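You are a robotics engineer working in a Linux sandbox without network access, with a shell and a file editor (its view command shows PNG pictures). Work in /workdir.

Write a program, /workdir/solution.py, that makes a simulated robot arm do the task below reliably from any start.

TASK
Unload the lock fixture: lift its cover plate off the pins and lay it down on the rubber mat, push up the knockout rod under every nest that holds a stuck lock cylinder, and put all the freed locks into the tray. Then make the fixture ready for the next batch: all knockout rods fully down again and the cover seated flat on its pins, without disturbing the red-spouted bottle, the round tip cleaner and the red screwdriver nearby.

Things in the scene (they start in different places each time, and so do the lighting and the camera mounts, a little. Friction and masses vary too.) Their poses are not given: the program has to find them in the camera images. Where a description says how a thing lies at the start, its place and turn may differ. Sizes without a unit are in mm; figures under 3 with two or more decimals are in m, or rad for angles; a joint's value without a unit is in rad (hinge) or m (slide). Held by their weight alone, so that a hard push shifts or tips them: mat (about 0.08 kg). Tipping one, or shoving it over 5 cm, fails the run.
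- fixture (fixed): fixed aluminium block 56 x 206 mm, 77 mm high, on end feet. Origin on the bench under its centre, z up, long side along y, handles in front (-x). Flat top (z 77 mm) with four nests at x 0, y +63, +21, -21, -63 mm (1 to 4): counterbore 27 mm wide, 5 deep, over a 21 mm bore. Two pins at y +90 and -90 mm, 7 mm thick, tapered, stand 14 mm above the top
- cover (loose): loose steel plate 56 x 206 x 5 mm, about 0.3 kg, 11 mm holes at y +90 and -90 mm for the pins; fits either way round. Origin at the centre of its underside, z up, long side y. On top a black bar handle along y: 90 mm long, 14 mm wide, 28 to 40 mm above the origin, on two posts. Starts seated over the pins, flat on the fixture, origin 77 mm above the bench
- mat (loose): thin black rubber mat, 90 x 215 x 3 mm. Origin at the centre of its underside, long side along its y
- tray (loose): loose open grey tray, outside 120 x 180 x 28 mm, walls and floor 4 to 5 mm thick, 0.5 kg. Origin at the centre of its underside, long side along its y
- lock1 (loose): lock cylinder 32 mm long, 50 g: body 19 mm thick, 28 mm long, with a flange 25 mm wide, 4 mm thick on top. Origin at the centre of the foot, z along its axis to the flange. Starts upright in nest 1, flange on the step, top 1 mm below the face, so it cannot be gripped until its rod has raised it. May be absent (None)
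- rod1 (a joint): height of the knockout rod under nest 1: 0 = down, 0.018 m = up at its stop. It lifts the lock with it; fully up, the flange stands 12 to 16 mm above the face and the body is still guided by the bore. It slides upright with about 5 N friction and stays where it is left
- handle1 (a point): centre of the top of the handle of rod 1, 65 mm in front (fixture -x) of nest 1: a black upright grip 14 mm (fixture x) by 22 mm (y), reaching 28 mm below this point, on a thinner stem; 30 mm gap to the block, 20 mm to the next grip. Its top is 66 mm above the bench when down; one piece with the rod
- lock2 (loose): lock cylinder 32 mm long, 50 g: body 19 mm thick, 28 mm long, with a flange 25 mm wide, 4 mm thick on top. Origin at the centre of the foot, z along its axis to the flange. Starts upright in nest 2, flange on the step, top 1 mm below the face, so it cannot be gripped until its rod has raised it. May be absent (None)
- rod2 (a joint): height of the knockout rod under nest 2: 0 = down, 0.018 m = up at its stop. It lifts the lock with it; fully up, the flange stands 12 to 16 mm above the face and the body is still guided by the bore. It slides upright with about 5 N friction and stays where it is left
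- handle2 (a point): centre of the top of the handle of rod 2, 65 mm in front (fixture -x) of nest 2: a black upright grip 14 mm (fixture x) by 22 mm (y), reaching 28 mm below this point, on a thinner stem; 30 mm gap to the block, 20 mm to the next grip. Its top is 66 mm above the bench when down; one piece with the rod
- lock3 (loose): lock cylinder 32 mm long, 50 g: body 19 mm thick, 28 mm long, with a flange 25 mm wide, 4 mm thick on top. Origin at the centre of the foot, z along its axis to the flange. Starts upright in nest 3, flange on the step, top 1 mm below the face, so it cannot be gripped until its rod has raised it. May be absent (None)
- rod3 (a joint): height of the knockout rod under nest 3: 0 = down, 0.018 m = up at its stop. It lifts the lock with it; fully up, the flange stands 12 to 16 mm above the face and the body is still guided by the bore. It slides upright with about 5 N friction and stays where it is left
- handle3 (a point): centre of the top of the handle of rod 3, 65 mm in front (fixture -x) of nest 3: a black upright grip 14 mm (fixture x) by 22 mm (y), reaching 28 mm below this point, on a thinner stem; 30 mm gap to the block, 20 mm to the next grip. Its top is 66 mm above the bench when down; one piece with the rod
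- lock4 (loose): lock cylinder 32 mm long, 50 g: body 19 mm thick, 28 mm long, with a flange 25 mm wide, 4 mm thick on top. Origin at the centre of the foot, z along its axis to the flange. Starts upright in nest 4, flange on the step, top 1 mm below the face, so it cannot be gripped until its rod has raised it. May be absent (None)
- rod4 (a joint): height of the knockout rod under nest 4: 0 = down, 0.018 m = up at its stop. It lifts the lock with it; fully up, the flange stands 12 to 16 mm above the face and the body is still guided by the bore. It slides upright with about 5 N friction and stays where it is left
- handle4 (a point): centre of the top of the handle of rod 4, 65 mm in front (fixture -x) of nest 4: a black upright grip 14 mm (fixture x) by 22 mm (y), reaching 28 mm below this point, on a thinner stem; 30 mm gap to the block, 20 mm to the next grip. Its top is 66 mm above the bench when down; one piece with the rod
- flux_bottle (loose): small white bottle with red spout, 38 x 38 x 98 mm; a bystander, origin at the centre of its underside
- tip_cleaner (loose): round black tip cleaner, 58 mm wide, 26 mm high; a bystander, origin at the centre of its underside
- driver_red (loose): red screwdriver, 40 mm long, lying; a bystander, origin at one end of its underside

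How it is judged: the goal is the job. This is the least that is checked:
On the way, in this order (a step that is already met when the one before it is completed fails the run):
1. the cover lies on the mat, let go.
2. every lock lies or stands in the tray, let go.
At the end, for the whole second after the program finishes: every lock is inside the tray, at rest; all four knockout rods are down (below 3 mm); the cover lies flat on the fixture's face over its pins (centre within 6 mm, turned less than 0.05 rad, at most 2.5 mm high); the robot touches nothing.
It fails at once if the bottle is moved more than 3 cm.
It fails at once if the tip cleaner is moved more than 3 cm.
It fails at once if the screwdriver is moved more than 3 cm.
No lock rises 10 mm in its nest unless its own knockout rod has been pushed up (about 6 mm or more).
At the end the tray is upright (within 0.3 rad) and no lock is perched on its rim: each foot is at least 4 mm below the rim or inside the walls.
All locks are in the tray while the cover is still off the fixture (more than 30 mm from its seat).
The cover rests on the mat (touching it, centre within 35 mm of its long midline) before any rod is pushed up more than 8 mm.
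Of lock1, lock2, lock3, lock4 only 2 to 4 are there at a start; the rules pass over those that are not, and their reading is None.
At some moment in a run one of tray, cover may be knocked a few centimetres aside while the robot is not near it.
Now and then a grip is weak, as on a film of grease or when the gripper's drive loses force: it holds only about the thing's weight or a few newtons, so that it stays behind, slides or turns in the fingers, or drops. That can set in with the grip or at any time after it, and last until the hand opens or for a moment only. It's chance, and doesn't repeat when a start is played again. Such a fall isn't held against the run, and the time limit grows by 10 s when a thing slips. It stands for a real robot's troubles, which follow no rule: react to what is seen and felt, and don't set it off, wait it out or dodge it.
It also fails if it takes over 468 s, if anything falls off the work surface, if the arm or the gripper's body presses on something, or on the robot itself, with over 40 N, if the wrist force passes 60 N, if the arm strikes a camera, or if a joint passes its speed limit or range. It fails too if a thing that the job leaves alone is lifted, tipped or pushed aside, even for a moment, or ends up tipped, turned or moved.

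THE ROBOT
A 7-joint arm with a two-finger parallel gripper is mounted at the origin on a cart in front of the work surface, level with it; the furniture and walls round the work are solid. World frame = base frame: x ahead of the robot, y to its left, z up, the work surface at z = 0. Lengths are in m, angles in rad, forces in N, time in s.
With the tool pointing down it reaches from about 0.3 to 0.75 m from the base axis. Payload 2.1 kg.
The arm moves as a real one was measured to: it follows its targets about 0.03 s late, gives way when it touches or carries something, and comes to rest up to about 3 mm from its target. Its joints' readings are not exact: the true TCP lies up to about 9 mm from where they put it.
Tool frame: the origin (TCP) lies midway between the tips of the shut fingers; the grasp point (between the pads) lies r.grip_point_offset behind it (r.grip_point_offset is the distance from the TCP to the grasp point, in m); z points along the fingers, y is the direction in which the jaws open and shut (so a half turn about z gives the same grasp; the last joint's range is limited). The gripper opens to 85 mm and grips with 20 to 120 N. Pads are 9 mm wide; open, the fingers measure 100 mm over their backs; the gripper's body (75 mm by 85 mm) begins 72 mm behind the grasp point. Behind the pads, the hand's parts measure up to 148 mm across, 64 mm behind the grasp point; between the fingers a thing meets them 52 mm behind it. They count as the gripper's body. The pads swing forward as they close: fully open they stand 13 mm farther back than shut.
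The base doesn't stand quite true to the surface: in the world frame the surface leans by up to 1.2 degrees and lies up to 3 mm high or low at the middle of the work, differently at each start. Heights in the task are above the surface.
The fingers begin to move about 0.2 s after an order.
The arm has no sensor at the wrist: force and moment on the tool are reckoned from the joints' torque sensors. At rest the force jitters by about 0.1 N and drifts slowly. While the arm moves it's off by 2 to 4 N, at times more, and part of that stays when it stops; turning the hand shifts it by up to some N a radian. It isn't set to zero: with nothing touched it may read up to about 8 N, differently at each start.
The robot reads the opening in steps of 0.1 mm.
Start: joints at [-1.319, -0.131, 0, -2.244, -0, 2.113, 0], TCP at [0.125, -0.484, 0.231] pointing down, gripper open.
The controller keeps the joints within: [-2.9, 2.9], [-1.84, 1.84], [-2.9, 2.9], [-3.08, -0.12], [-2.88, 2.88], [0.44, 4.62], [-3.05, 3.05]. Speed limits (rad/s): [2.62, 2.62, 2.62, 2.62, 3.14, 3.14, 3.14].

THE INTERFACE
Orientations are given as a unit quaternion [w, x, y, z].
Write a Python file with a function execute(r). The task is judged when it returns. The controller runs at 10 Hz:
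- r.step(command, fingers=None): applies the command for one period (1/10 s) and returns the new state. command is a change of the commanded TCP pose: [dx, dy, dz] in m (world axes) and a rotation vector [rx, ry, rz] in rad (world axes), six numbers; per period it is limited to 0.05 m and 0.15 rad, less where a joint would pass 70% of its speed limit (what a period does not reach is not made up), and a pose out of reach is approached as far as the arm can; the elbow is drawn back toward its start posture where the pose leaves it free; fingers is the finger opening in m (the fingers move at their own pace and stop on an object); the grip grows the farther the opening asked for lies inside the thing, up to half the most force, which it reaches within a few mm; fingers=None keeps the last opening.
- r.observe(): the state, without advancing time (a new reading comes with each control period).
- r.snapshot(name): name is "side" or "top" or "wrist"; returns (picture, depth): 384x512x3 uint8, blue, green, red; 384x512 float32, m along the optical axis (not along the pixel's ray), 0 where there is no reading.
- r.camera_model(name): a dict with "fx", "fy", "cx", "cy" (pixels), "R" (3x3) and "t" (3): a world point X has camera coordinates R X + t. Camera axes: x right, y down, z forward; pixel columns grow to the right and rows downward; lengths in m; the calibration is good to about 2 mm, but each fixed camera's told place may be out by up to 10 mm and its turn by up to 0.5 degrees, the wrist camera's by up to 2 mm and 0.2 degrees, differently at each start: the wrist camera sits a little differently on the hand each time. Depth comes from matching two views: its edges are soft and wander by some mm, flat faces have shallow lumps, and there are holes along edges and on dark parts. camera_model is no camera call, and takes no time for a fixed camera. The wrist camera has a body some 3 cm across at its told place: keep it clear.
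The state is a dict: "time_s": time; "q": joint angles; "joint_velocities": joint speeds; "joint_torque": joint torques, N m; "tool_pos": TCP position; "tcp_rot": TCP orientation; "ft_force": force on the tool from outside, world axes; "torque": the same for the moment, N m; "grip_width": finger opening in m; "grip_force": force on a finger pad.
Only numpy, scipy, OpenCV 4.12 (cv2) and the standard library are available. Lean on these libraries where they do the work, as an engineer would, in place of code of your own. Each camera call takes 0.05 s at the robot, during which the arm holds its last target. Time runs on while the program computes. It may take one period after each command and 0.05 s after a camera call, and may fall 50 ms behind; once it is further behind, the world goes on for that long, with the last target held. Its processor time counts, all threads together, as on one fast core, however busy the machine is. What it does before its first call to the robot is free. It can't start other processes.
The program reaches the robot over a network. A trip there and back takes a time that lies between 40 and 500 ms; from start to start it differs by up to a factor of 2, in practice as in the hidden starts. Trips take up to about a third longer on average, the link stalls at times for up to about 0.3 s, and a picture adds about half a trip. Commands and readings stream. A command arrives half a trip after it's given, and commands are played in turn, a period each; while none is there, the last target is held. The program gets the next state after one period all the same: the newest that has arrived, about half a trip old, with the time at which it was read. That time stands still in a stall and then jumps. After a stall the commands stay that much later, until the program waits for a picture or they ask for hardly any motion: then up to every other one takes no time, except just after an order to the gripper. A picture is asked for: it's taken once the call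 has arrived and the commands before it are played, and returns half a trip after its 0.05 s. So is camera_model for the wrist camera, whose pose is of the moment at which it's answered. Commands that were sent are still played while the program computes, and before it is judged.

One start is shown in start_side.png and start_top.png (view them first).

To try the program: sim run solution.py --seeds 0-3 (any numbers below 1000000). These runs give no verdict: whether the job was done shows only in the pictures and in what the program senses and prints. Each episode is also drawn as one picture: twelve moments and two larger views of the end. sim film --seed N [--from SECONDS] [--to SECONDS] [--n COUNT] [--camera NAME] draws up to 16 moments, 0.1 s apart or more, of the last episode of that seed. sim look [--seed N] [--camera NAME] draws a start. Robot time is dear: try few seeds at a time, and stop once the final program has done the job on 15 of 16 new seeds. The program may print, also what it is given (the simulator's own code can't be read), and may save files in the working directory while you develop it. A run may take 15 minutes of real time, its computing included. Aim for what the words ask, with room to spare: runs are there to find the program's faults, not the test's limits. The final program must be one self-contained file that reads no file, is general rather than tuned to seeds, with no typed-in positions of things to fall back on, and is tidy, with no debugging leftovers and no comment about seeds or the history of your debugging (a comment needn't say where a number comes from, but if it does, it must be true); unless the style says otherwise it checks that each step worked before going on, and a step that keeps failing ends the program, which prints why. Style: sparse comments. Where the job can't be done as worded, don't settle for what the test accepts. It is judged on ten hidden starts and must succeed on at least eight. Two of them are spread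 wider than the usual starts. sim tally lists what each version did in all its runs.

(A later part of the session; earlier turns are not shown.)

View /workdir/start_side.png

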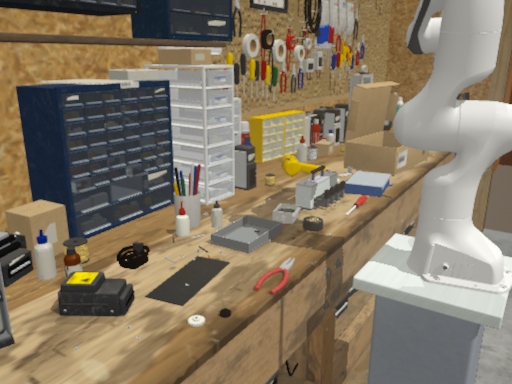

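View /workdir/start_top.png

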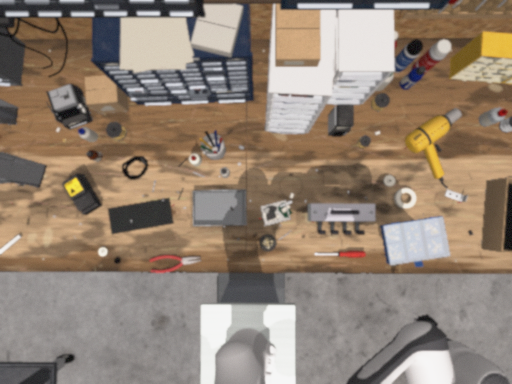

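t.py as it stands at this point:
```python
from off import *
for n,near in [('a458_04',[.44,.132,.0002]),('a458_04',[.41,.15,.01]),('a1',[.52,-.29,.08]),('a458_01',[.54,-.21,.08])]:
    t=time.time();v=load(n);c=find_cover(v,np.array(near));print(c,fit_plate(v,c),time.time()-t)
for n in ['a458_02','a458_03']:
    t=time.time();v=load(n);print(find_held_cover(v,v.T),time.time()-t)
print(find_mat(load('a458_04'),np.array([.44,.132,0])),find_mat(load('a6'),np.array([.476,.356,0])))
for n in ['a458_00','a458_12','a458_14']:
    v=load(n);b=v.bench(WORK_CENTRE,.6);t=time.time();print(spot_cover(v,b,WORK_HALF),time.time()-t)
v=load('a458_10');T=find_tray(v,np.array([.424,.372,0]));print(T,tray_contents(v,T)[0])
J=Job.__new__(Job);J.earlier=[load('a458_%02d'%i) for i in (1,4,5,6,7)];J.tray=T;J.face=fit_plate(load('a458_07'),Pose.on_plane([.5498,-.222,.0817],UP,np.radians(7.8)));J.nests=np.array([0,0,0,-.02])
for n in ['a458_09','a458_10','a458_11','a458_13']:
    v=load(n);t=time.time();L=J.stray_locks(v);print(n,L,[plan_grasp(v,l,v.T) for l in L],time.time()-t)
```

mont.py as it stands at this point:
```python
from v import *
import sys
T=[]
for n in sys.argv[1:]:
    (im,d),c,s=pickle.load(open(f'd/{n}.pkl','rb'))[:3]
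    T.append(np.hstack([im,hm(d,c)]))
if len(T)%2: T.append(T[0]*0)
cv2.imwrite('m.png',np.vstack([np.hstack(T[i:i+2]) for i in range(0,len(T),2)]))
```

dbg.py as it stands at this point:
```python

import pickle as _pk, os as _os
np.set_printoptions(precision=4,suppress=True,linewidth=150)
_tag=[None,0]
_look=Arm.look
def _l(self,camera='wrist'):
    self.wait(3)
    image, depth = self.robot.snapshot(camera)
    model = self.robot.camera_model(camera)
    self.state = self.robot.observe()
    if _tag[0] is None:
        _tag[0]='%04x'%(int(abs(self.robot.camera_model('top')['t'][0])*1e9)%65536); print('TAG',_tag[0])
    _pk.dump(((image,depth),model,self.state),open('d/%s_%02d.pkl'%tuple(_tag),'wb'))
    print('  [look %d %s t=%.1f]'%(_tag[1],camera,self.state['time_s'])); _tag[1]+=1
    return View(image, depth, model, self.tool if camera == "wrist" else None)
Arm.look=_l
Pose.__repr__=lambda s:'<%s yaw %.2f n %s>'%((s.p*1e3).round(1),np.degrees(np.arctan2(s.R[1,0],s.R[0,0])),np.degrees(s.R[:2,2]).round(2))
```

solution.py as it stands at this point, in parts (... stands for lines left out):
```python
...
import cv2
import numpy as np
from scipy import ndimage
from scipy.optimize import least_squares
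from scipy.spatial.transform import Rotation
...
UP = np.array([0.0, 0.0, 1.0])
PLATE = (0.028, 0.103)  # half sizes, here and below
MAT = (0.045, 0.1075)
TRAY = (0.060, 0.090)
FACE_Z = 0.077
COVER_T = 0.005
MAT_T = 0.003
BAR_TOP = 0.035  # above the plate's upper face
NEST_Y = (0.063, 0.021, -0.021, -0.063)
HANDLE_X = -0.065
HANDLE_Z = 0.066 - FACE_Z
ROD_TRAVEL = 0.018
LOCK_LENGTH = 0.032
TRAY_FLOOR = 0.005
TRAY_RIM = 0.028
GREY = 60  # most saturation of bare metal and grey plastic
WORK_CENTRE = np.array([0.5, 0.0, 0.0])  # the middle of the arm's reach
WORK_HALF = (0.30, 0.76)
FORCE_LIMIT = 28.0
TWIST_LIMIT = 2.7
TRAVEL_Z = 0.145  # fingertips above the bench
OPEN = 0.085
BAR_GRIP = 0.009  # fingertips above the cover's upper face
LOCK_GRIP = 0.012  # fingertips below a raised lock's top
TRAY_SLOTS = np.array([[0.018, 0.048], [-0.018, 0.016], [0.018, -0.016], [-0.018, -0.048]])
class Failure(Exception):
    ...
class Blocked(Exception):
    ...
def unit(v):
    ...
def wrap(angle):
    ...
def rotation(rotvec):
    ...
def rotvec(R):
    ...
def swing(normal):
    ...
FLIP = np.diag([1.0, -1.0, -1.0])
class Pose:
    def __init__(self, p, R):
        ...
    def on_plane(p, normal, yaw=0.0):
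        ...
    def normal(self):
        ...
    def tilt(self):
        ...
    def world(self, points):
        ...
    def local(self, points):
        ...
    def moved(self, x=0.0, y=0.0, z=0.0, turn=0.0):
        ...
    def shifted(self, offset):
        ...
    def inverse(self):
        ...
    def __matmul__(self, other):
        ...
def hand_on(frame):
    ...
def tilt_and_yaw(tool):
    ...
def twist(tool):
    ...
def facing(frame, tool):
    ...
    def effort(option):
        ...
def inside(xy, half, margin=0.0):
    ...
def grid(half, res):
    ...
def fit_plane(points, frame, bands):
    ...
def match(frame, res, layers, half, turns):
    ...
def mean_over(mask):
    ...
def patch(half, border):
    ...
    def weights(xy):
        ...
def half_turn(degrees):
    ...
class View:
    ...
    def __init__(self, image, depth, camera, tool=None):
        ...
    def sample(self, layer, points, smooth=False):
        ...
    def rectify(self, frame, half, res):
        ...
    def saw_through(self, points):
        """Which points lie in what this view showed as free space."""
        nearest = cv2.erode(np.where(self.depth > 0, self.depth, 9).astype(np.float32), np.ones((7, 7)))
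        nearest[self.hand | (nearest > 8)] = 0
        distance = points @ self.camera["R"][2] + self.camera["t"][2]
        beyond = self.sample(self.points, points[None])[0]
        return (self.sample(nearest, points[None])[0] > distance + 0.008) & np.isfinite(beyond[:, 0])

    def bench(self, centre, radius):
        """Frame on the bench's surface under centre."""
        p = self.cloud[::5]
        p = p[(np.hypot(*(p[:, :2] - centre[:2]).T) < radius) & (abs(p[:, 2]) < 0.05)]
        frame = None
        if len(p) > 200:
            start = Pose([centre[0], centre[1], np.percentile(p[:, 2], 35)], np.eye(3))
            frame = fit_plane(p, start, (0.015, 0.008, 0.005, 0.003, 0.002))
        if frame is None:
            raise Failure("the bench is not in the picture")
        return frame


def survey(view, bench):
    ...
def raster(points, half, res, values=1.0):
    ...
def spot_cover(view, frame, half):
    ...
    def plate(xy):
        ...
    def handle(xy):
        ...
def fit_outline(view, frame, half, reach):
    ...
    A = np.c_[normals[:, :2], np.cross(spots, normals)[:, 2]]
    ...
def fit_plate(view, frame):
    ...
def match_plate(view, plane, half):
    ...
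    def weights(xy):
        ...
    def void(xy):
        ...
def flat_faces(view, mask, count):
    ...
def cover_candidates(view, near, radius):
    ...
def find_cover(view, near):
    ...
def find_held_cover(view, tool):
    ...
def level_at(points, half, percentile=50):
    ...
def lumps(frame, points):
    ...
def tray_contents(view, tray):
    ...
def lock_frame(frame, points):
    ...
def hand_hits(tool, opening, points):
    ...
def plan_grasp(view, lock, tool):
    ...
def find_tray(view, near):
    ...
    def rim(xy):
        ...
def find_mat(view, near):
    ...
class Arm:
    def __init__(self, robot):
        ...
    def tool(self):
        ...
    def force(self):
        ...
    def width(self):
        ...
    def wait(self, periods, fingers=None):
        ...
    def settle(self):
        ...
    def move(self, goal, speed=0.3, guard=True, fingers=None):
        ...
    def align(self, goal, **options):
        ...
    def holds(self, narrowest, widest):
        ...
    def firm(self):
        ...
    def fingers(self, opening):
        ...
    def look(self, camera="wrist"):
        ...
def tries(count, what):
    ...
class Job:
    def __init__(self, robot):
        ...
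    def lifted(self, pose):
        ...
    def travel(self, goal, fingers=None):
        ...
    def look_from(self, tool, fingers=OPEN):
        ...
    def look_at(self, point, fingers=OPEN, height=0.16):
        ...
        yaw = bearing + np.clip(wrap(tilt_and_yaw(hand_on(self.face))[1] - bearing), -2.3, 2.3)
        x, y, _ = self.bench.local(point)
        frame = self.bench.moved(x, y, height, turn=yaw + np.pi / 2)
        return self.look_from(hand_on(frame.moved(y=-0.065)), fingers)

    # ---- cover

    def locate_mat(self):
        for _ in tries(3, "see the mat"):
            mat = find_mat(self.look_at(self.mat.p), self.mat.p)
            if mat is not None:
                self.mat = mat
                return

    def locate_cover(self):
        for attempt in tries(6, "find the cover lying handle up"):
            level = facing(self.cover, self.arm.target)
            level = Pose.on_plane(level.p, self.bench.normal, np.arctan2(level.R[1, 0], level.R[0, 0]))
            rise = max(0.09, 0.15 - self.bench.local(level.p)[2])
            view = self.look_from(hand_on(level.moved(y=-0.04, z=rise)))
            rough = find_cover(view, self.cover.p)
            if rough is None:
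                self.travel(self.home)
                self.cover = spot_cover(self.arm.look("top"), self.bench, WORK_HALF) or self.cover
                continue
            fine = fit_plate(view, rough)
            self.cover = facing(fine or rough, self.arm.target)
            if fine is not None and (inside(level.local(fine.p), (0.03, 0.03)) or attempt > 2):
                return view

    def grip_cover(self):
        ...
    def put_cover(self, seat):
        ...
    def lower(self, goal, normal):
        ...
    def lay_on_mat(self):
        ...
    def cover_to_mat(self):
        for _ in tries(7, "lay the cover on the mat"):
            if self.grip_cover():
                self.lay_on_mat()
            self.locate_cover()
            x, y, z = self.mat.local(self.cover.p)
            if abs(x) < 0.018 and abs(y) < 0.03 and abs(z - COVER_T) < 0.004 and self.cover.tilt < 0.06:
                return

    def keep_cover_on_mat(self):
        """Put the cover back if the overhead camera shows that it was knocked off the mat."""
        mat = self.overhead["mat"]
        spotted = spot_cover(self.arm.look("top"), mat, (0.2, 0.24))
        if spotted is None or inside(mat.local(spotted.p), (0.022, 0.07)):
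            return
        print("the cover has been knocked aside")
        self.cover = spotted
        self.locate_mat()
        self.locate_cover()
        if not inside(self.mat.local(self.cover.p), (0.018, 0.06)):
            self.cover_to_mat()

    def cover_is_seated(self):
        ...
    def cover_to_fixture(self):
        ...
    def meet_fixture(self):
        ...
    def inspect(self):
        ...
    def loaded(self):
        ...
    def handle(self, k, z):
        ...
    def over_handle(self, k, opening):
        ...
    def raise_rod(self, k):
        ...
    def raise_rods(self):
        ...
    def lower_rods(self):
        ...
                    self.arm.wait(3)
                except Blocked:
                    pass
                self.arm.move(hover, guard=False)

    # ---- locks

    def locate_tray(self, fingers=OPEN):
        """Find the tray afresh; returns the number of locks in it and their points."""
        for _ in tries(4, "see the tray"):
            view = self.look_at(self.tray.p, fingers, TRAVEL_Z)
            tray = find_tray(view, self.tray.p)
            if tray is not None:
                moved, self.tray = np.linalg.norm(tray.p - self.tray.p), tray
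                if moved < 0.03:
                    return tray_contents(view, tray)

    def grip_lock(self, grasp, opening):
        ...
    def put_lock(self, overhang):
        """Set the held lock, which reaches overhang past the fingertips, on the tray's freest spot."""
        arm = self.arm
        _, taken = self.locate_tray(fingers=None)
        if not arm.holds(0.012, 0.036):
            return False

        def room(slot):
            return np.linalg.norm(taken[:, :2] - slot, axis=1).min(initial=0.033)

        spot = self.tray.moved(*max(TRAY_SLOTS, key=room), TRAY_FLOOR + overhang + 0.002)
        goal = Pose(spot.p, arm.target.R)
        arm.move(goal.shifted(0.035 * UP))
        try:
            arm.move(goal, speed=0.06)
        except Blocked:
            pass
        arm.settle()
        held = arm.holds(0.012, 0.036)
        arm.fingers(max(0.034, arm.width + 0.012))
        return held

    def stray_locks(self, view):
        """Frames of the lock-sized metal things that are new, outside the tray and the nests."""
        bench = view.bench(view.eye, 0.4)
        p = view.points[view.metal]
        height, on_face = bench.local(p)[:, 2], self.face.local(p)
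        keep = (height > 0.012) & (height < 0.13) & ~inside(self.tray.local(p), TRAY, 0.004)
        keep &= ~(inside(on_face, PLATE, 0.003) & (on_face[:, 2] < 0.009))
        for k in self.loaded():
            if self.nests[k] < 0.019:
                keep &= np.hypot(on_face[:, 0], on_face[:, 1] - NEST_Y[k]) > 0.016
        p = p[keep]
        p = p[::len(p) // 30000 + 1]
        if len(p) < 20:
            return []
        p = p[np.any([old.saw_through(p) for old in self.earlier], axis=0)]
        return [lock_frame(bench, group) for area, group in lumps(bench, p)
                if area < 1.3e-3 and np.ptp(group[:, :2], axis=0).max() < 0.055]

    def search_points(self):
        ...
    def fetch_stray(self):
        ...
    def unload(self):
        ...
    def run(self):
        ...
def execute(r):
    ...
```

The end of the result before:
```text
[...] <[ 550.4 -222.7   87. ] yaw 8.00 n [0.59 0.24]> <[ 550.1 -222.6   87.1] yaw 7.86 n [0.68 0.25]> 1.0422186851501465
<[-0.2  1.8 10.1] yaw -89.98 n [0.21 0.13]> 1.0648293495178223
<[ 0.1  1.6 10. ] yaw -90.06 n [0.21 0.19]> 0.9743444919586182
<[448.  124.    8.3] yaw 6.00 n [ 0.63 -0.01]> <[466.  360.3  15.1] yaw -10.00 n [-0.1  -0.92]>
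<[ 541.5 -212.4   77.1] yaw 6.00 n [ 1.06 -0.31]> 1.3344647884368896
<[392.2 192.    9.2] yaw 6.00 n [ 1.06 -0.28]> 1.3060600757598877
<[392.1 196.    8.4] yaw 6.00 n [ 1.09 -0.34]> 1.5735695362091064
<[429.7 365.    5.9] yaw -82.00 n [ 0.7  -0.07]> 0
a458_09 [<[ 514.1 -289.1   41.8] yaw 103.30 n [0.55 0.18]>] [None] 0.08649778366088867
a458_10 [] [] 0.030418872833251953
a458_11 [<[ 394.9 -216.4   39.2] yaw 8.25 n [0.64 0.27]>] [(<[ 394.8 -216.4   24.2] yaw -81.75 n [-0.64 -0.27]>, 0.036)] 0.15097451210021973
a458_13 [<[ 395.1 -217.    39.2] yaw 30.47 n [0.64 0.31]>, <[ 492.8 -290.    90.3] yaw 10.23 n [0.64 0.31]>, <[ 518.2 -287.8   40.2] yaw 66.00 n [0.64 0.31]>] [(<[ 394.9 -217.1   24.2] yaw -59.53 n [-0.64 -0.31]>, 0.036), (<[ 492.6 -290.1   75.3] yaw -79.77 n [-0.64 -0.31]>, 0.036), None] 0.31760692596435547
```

```bash
cd /workdir; cat > ed.py <<'E'
class Ed:
    def __init__(e,f='solution.py'): e.f=f; e.s=open(f).read()
    def rep(e,a,b):
        assert e.s.count(a)==1,(e.s.count(a),a); e.s=e.s.replace(a,b)
    def between(e,a,b,new):
        i=e.s.index(a); j=e.s.index(b,i); e.s=e.s[:i]+new+e.s[j:]
    def save(e): open(e.f,'w').write(e.s)
E
python3 - <<'E'
from ed import Ed
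e=Ed()
e.rep('''    def bench(self''','''    def saw(self, points):
        """Which points lie on a surface that this view showed."""
        return np.linalg.norm(self.sample(self.points, points[None])[0] - points, axis=1) < 0.005

    def bench(self''')
e.rep('''        for k in self.loaded():
            if self.nests[k] < 0.019:
                keep &= np.hypot(on_face[:, 0], on_face[:, 1] - NEST_Y[k]) > 0.016
''','''        for y, top in zip(NEST_Y, self.nests):
            keep &= ~inside(on_face - [self.front * HANDLE_X, y, 0], (0.011, 0.015))
            if -0.005 < top < 0.019:
                keep &= np.hypot(on_face[:, 0], on_face[:, 1] - y) > 0.016
''')
e.rep("for old in self.earlier], axis=0)]","for old in self.earlier], axis=0) & ~self.earlier[-1].saw(p)]")
e.save()
E
sed -i 's/J.tray=T;/J.tray=T;J.front=1;/' t.py; python3 t.py | tail -4
cat >> dbg.py <<'E'
def _trace(cls,name,show=None):
    f=getattr(cls,name)
    def g(self,*a,**k):
        arm=getattr(self,'arm',self)
        try: out=f(self,*a,**k)
        except Blocked:
            print('%6.1f %s BLOCKED'%(arm.state['time_s'],name),arm.tool,arm.force); raise
        if show: print('%6.1f %s'%(arm.state['time_s'],name),show(self,out,a))
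        return out
    setattr(cls,name,g)
_st=lambda s,o,a:(o,'w %.1f gf %.0f'%(s.arm.width*1e3,s.arm.state['grip_force']))
_trace(Arm,'move')
_trace(Job,'locate_cover',lambda s,o,a:(s.cover,'rel face',s.face.inverse()@s.cover,'rel mat',(s.mat.local(s.cover.p)*1e3).round()))
_trace(Job,'locate_mat',lambda s,o,a:s.mat)
_trace(Job,'locate_tray',lambda s,o,a:(s.tray,o[0]))
_trace(Job,'inspect',lambda s,o,a:(s.face,(s.nests*1e3).round(1),(s.rods*1e3).round(1)))
for _n in 'grip_cover put_cover grip_lock put_lock fetch_stray'.split(): _trace(Job,_n,_st)
_trace(Job,'lower',lambda s,o,a:(o,((s.arm.tool.p-a[0].p)*1e3).round(1),s.arm.force.round(1)))
_fh=find_held_cover
def find_held_cover(v,t):
    o=_fh(v,t); print('   held',o); return o
E
sed -i "s/    print('  \[look %d %s t=%.1f\]'%(_tag\[1\],camera,self.state\['time_s'\])); /    print('[%d]'%_tag[1],end=''); /" dbg.py
cat solution.py dbg.py > dev.py; sim run dev.py --seeds 1-2
```

```text
a458_09 [] [] 0.06246185302734375
a458_10 [] [] 0.03347635269165039
a458_11 [<[ 394.9 -216.4   39.2] yaw 8.25 n [0.64 0.27]>] [(<[ 394.8 -216.4   24.2] yaw -81.75 n [-0.64 -0.27]>, 0.036)] 0.14478731155395508
a458_13 [<[ 395.1 -217.    39.2] yaw 30.47 n [0.64 0.31]>] [(<[ 394.9 -217.1   24.2] yaw -59.53 n [-0.64 -0.31]>, 0.036)] 0.15891480445861816
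seed 1: ran (210.45 s, 11.62 s of it while the program computed)
  peaks (forces smoothed over 0.04 s; joint_speed as a share of its limit): {'wrist_N': 21.02, 'joint_speed': 0.31}
  printed:
    TAG a458
    [0][1][2]   8.5 locate_tray (<[431.1 359.5   5.8] yaw -74.00 n [0.68 0.03]>, 0)
    [3]  11.2 locate_mat <[448.2 122.    8.3] yaw 6.00 n [0.64 0.06]>
    [4]  13.9 locate_cover (<[ 549.9 -222.    86.8] yaw 7.85 n [0.53 0.11]>, 'rel face', <[ 10.8 -14.7  13.5] yaw 1.84 n [-0.48  0.47]>, 'rel mat', array([  64., -353.,   79.]))
      19.1 grip_cover (True, 'w 11.3 gf 60')
    [5]   held <[-0.4  1.9  9.8] yaw -89.88 n [-0.11 -0.12]>
      28.2 lower (True, array([-0.7, -0.2, -0.3]), array([-1.9, -2. ,  1. ]))
      29.3 put_cover (True, 'w 40.0 gf 0')
    [6]  31.7 locate_cover (<[447.3 121.   13.3] yaw 5.84 n [0.62 0.02]>, 'rel face', <[-54.2 353.9 -68.8] yaw -2.00 n [ 0.07 -0.09]>, 'rel mat', array([-1., -1.,  5.]))
    [7]  35.0 inspect (<[ 549.7 -222.    81.6] yaw 7.88 n [0.5  0.12]>, array([-0.8, -0.8, -0.6, -0.7]), array([0.4, 0.3, 0.3, 0.4]))
    4 locks in the fixture
    [8][9]the cover has been knocked aside
    [10]  48.6 locate_mat <[448.3 122.    8.3] yaw 6.00 n [0.64 0.06]>
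    [11]  50.8 locate_cover (<[405.3 182.1  13.6] yaw 6.59 n [0.7  0.02]>, 'rel face', <[-87.1 420.1 -68.4] yaw -1.29 n [ 0.18 -0.12]>, 'rel mat', array([-36.,  64.,   5.]))
      57.6 grip_cover (True, 'w 11.4 gf 60')
    [12]   held <[-1.1  0.6  9.6] yaw -89.87 n [0.07 2.42]>
      66.2 lower (True, array([-0.9, -0. , -0.2]), array([-1.7, -3. , -0.7]))
      67.2 put_cover (True, 'w 40.0 gf 0')
    [13]  69.8 locate_cover (<[447.3 121.4  13.3] yaw 5.95 n [0.61 0.03]>, 'rel face', <[-53.8 354.2 -68.5] yaw -1.92 n [ 0.1  -0.11]>, 'rel mat', array([-1., -1.,  5.]))
    [14][15][16]  96.0 inspect (<[ 549.7 -222.3   82. ] yaw 7.86 n [0.44 0.19]>, array([16. , 15.9, 15.9, 15.9]), array([18.3, 18. , 18.2, 18.2]))
     101.4 grip_lock (True, 'w 20.3 gf 59')
    [17] 104.9 locate_tray (<[430.6 361.4   5.9] yaw -77.00 n [ 0.68 -0.11]>, 0)
     108.6 put_lock (True, 'w 34.0 gf 0')
    [18] 113.1 inspect (<[ 549.9 -222.    81.8] yaw 7.87 n [0.47 0.12]>, array([-16.7,  16. ,  16.1,  16.1]), array([18.3, 18.3, 18.2, 18.2]))
     119.2 grip_lock (True, 'w 20.3 gf 59')
    [19] 122.8 locate_tray (<[430.6 361.4   5.9] yaw -77.00 n [ 0.68 -0.1 ]>, 1)
     126.5 put_lock (True, 'w 34.0 gf 0')
    [20] 131.2 inspect (<[ 549.9 -222.1   81.7] yaw 7.87 n [0.46 0.15]>, array([-17. , -17. ,  16.1,  16.2]), array([18.3, 18.1, 18.2, 18.2]))
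     136.4 grip_lock (True, 'w 20.3 gf 59')
    [21] 140.2 locate_tray (<[430.6 361.4   5.9] yaw -77.00 n [ 0.68 -0.1 ]>, 2)
     143.9 put_lock (True, 'w 34.0 gf 0')
    [22] 148.3 inspect (<[ 549.9 -221.9   81.8] yaw 7.88 n [0.35 0.09]>, array([-17. , -17.3, -17.3,  16.1]), array([18.2, 18.2, 18.2, 18.3]))
     153.4 grip_lock (True, 'w 20.5 gf 59')
    [23] 157.4 locate_tray (<[430.6 361.4   5.9] yaw -77.00 n [ 0.68 -0.11]>, 3)
     161.6 put_lock (True, 'w 34.0 gf 0')
    [24] 164.2 locate_tray (<[430.6 361.4   6. ] yaw -77.00 n [ 0.73 -0.16]>, 4)
    [25] 168.1 inspect (<[ 549.9 -222.    81.9] yaw 7.88 n [0.46 0.1 ]>, array([-17.3, -17.3, -16.9, -16.4]), array([18.2, 18.2, 17.9, 17.8]))
    [26] 169.6 inspect (<[ 549.7 -221.8   81.7] yaw 7.86 n [0.38 0.1 ]>, array([-17.2, -17.3, -17.4, -16.4]), array([18.3, 18.3, 18.2, 18.3]))
    [27] 187.8 inspect (<[ 549.7 -222.2   81.9] yaw 7.87 n [0.46 0.18]>, array([-35. , -35.9, -34.4, -32.5]), array([0.3, 0.2, 0.2, 0.3]))
    [28] 190.5 locate_cover (<[447.2 121.1  13.1] yaw 5.98 n [0.75 0.07]>, 'rel face', <[-54.  354.3 -68.6] yaw -1.89 n [ 0.28 -0.15]>, 'rel mat', array([-1., -1.,  5.]))
     196.2 grip_cover (True, 'w 11.3 gf 59')
    [29]   held <[-0.6  1.9 10.4] yaw -89.95 n [-0.14  0.01]>
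     205.2 lower (True, array([-0. ,  0.1, -0.2]), array([-0.7, -1.4,  1.6]))
     206.3 put_cover (True, 'w 40.0 gf 0')
    [30] 208.6 locate_cover (<[ 549.5 -222.3   87. ] yaw 7.80 n [0.59 0.17]>, 'rel face', <[-0.2 -0.   5.1] yaw -0.07 n [ 0.13 -0.03]>, 'rel mat', array([  64., -353.,   80.]))
    done: locks in the tray, rods down, cover seated
seed 2: ran (217.38 s, 9.09 s of it while the program computed)
  peaks (forces smoothed over 0.04 s; joint_speed as a share of its limit): {'wrist_N': 18.21, 'joint_speed': 0.44}
  printed:
    TAG ba81
    [0][1][2]   7.8 locate_tray (<[458.   60.    3.4] yaw -86.00 n [-0.62 -0.81]>, 0)
    [3]  10.5 locate_mat <[420.  267.9   9.3] yaw -12.00 n [-0.56 -0.84]>
    [4]  13.9 locate_cover (<[ 627.6 -194.2   84.2] yaw -14.39 n [-0.72 -0.83]>, 'rel face', <[ 0.3 -0.9  3.5] yaw -0.38 n [-0.44  0.02]>, 'rel mat', array([ 300., -408.,   80.]))
      20.5 grip_cover (True, 'w 11.4 gf 61')
    [5]   held <[0.3 0.1 9.4] yaw -89.97 n [-0.04  0.15]>
      31.2 lower (True, array([-0.9, -0.5, -0. ]), array([-3.7, -3.6,  1.6]))
      32.3 put_cover (True, 'w 40.0 gf 0')
    [6]  35.2 locate_cover (<[419.4 267.3  14.6] yaw -12.03 n [-0.41 -1.01]>, 'rel face', <[-317.   394.   -68.7] yaw 2.35 n [ 0.34 -0.09]>, 'rel mat', array([-0., -1.,  5.]))
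    [7]  38.9 inspect (<[ 628.  -193.6   79.1] yaw -14.34 n [-0.75 -0.89]>, array([-0.8, -0.8, -0.6, -0.7]), array([0.3, 0.3, 0.2, 0.2]))
    4 locks in the fixture
    [8][9][10][11]the cover has been knocked aside
    [12]  70.6 locate_mat <[422.  268.4   9.5] yaw -12.00 n [-0.57 -0.88]>
    [13]  72.8 locate_cover (<[386.1 307.   14.7] yaw -11.99 n [-0.5  -0.98]>, 'rel face', <[-358.9  423.9  -68.9] yaw 2.34 n [ 0.26 -0.03]>, 'rel mat', array([-43.,  30.,   5.]))
      79.9 grip_cover (True, 'w 11.4 gf 60')
    [14]   held <[-1.3 -0.4  9.3] yaw -89.94 n [0.16 1.01]>
      88.4 lower (True, array([-0.9, -0.7, -0.1]), array([-0.6, -1.4,  0.4]))
      89.6 put_cover (True, 'w 40.0 gf 0')
    [15]  92.3 locate_cover (<[421.4 267.2  14.6] yaw -12.09 n [-0.29 -1.04]>, 'rel face', <[-314.8  394.   -68.9] yaw 2.24 n [ 0.49 -0.03]>, 'rel mat', array([-0., -1.,  5.]))
    [16] 104.4 inspect (<[ 627.7 -194.5   79.3] yaw -14.37 n [-0.81 -0.77]>, array([15.9, 16. , 16.1, 16.1]), array([18.2, 18.3, 18.2, 18.2]))
     110.1 grip_lock (True, 'w 20.2 gf 59')
    [17] 113.0 locate_tray (<[458.   60.    3.6] yaw -86.00 n [-0.64 -0.82]>, 0)
     116.9 put_lock (True, 'w 34.0 gf 0')
    [18] 120.4 inspect (<[ 627.7 -194.3   79.1] yaw -14.38 n [-0.74 -0.86]>, array([-17.5,  16. ,  16. ,  16.2]), array([17.8, 18.2, 18.1, 18.1]))
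     126.0 grip_lock (True, 'w 20.3 gf 59')
    [19] 129.2 locate_tray (<[458.   60.1   3.6] yaw -86.00 n [-0.65 -0.8 ]>, 1)
     133.2 put_lock (True, 'w 34.0 gf 0')
    [20] 136.8 inspect (<[ 627.6 -194.2   79.1] yaw -14.35 n [-0.74 -0.78]>, array([-18.4, -17.5,  16. ,  16. ]), array([18.2, 17.8, 18. , 18. ]))
     142.2 grip_lock (True, 'w 20.5 gf 59')
    [21] 145.2 locate_tray (<[458.1  60.1   3.6] yaw -85.00 n [-0.65 -0.81]>, 2)
     149.1 put_lock (True, 'w 34.0 gf 0')
    [22] 152.8 inspect (<[ 627.7 -194.2   79.1] yaw -14.34 n [-0.76 -0.83]>, array([-17.7, -17.5, -17.6,  16.2]), array([18.1, 17.9, 18. , 18.3]))
     158.2 grip_lock (True, 'w 20.5 gf 59')
    [23] 161.3 locate_tray (<[458.1  60.1   3.6] yaw -86.00 n [-0.64 -0.8 ]>, 3)
     165.3 put_lock (True, 'w 34.0 gf 0')
    [24] 168.2 locate_tray (<[458.1  60.1   3.7] yaw -86.00 n [-0.65 -0.81]>, 4)
    [25] 171.2 inspect (<[ 627.7 -194.2   79.2] yaw -14.35 n [-0.73 -0.86]>, array([-17.4, -17.4, -17.9, -16.8]), array([17.9, 17.7, 17.8, 17.9]))
    [26] 172.7 inspect (<[ 627.7 -194.2   79.1] yaw -14.39 n [-0.68 -0.85]>, array([-18.5, -17.6, -17.8, -16.7]), array([17.9, 17.8, 17.9, 17.9]))
    [27] 191.5 inspect (<[ 627.8 -194.3   79.2] yaw -14.40 n [-0.66 -0.83]>, array([-36. , -36. , -34.8, -33.5]), array([-0. ,  0.1, -0.2, -0.3]))
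    [28] 194.9 locate_cover (<[421.3 267.1  14.4] yaw -12.02 n [-0.52 -0.92]>, 'rel face', <[-315.2  394.5  -69.1] yaw 2.37 n [ 0.16 -0.05]>, 'rel mat', array([-0., -1.,  5.]))
     201.9 grip_cover (True, 'w 11.4 gf 60')
    [29]   held <[-1.4  0.2  9.6] yaw -89.96 n [0.21 0.06]>
     211.9 lower (True, array([-0.3,  0.2, -0.2]), array([-1.4, -0.6, -1.6]))
     213.1 put_cover (True, 'w 40.0 gf 0')
    [30] 215.6 locate_cover (<[ 627.4 -194.3   84.3] yaw -14.41 n [-0.72 -0.79]>, 'rel face', <[-0.3  0.   5.1] yaw -0.01 n [-0.06  0.02]>, 'rel mat', array([ 298., -409.,   80.]))
    done: locks in the tray, rods down, cover seated
seed 1 drawn, picture: /workdir/pics/film_6_1.png
seed 2 drawn, picture: /workdir/pics/film_6_2.png
2 run
```

View /workdir/pics/film_6_2.png

```bash
cd /workdir; python3 mont.py ba81_{04,07,21,24,27,30}
```

View /workdir/m.png

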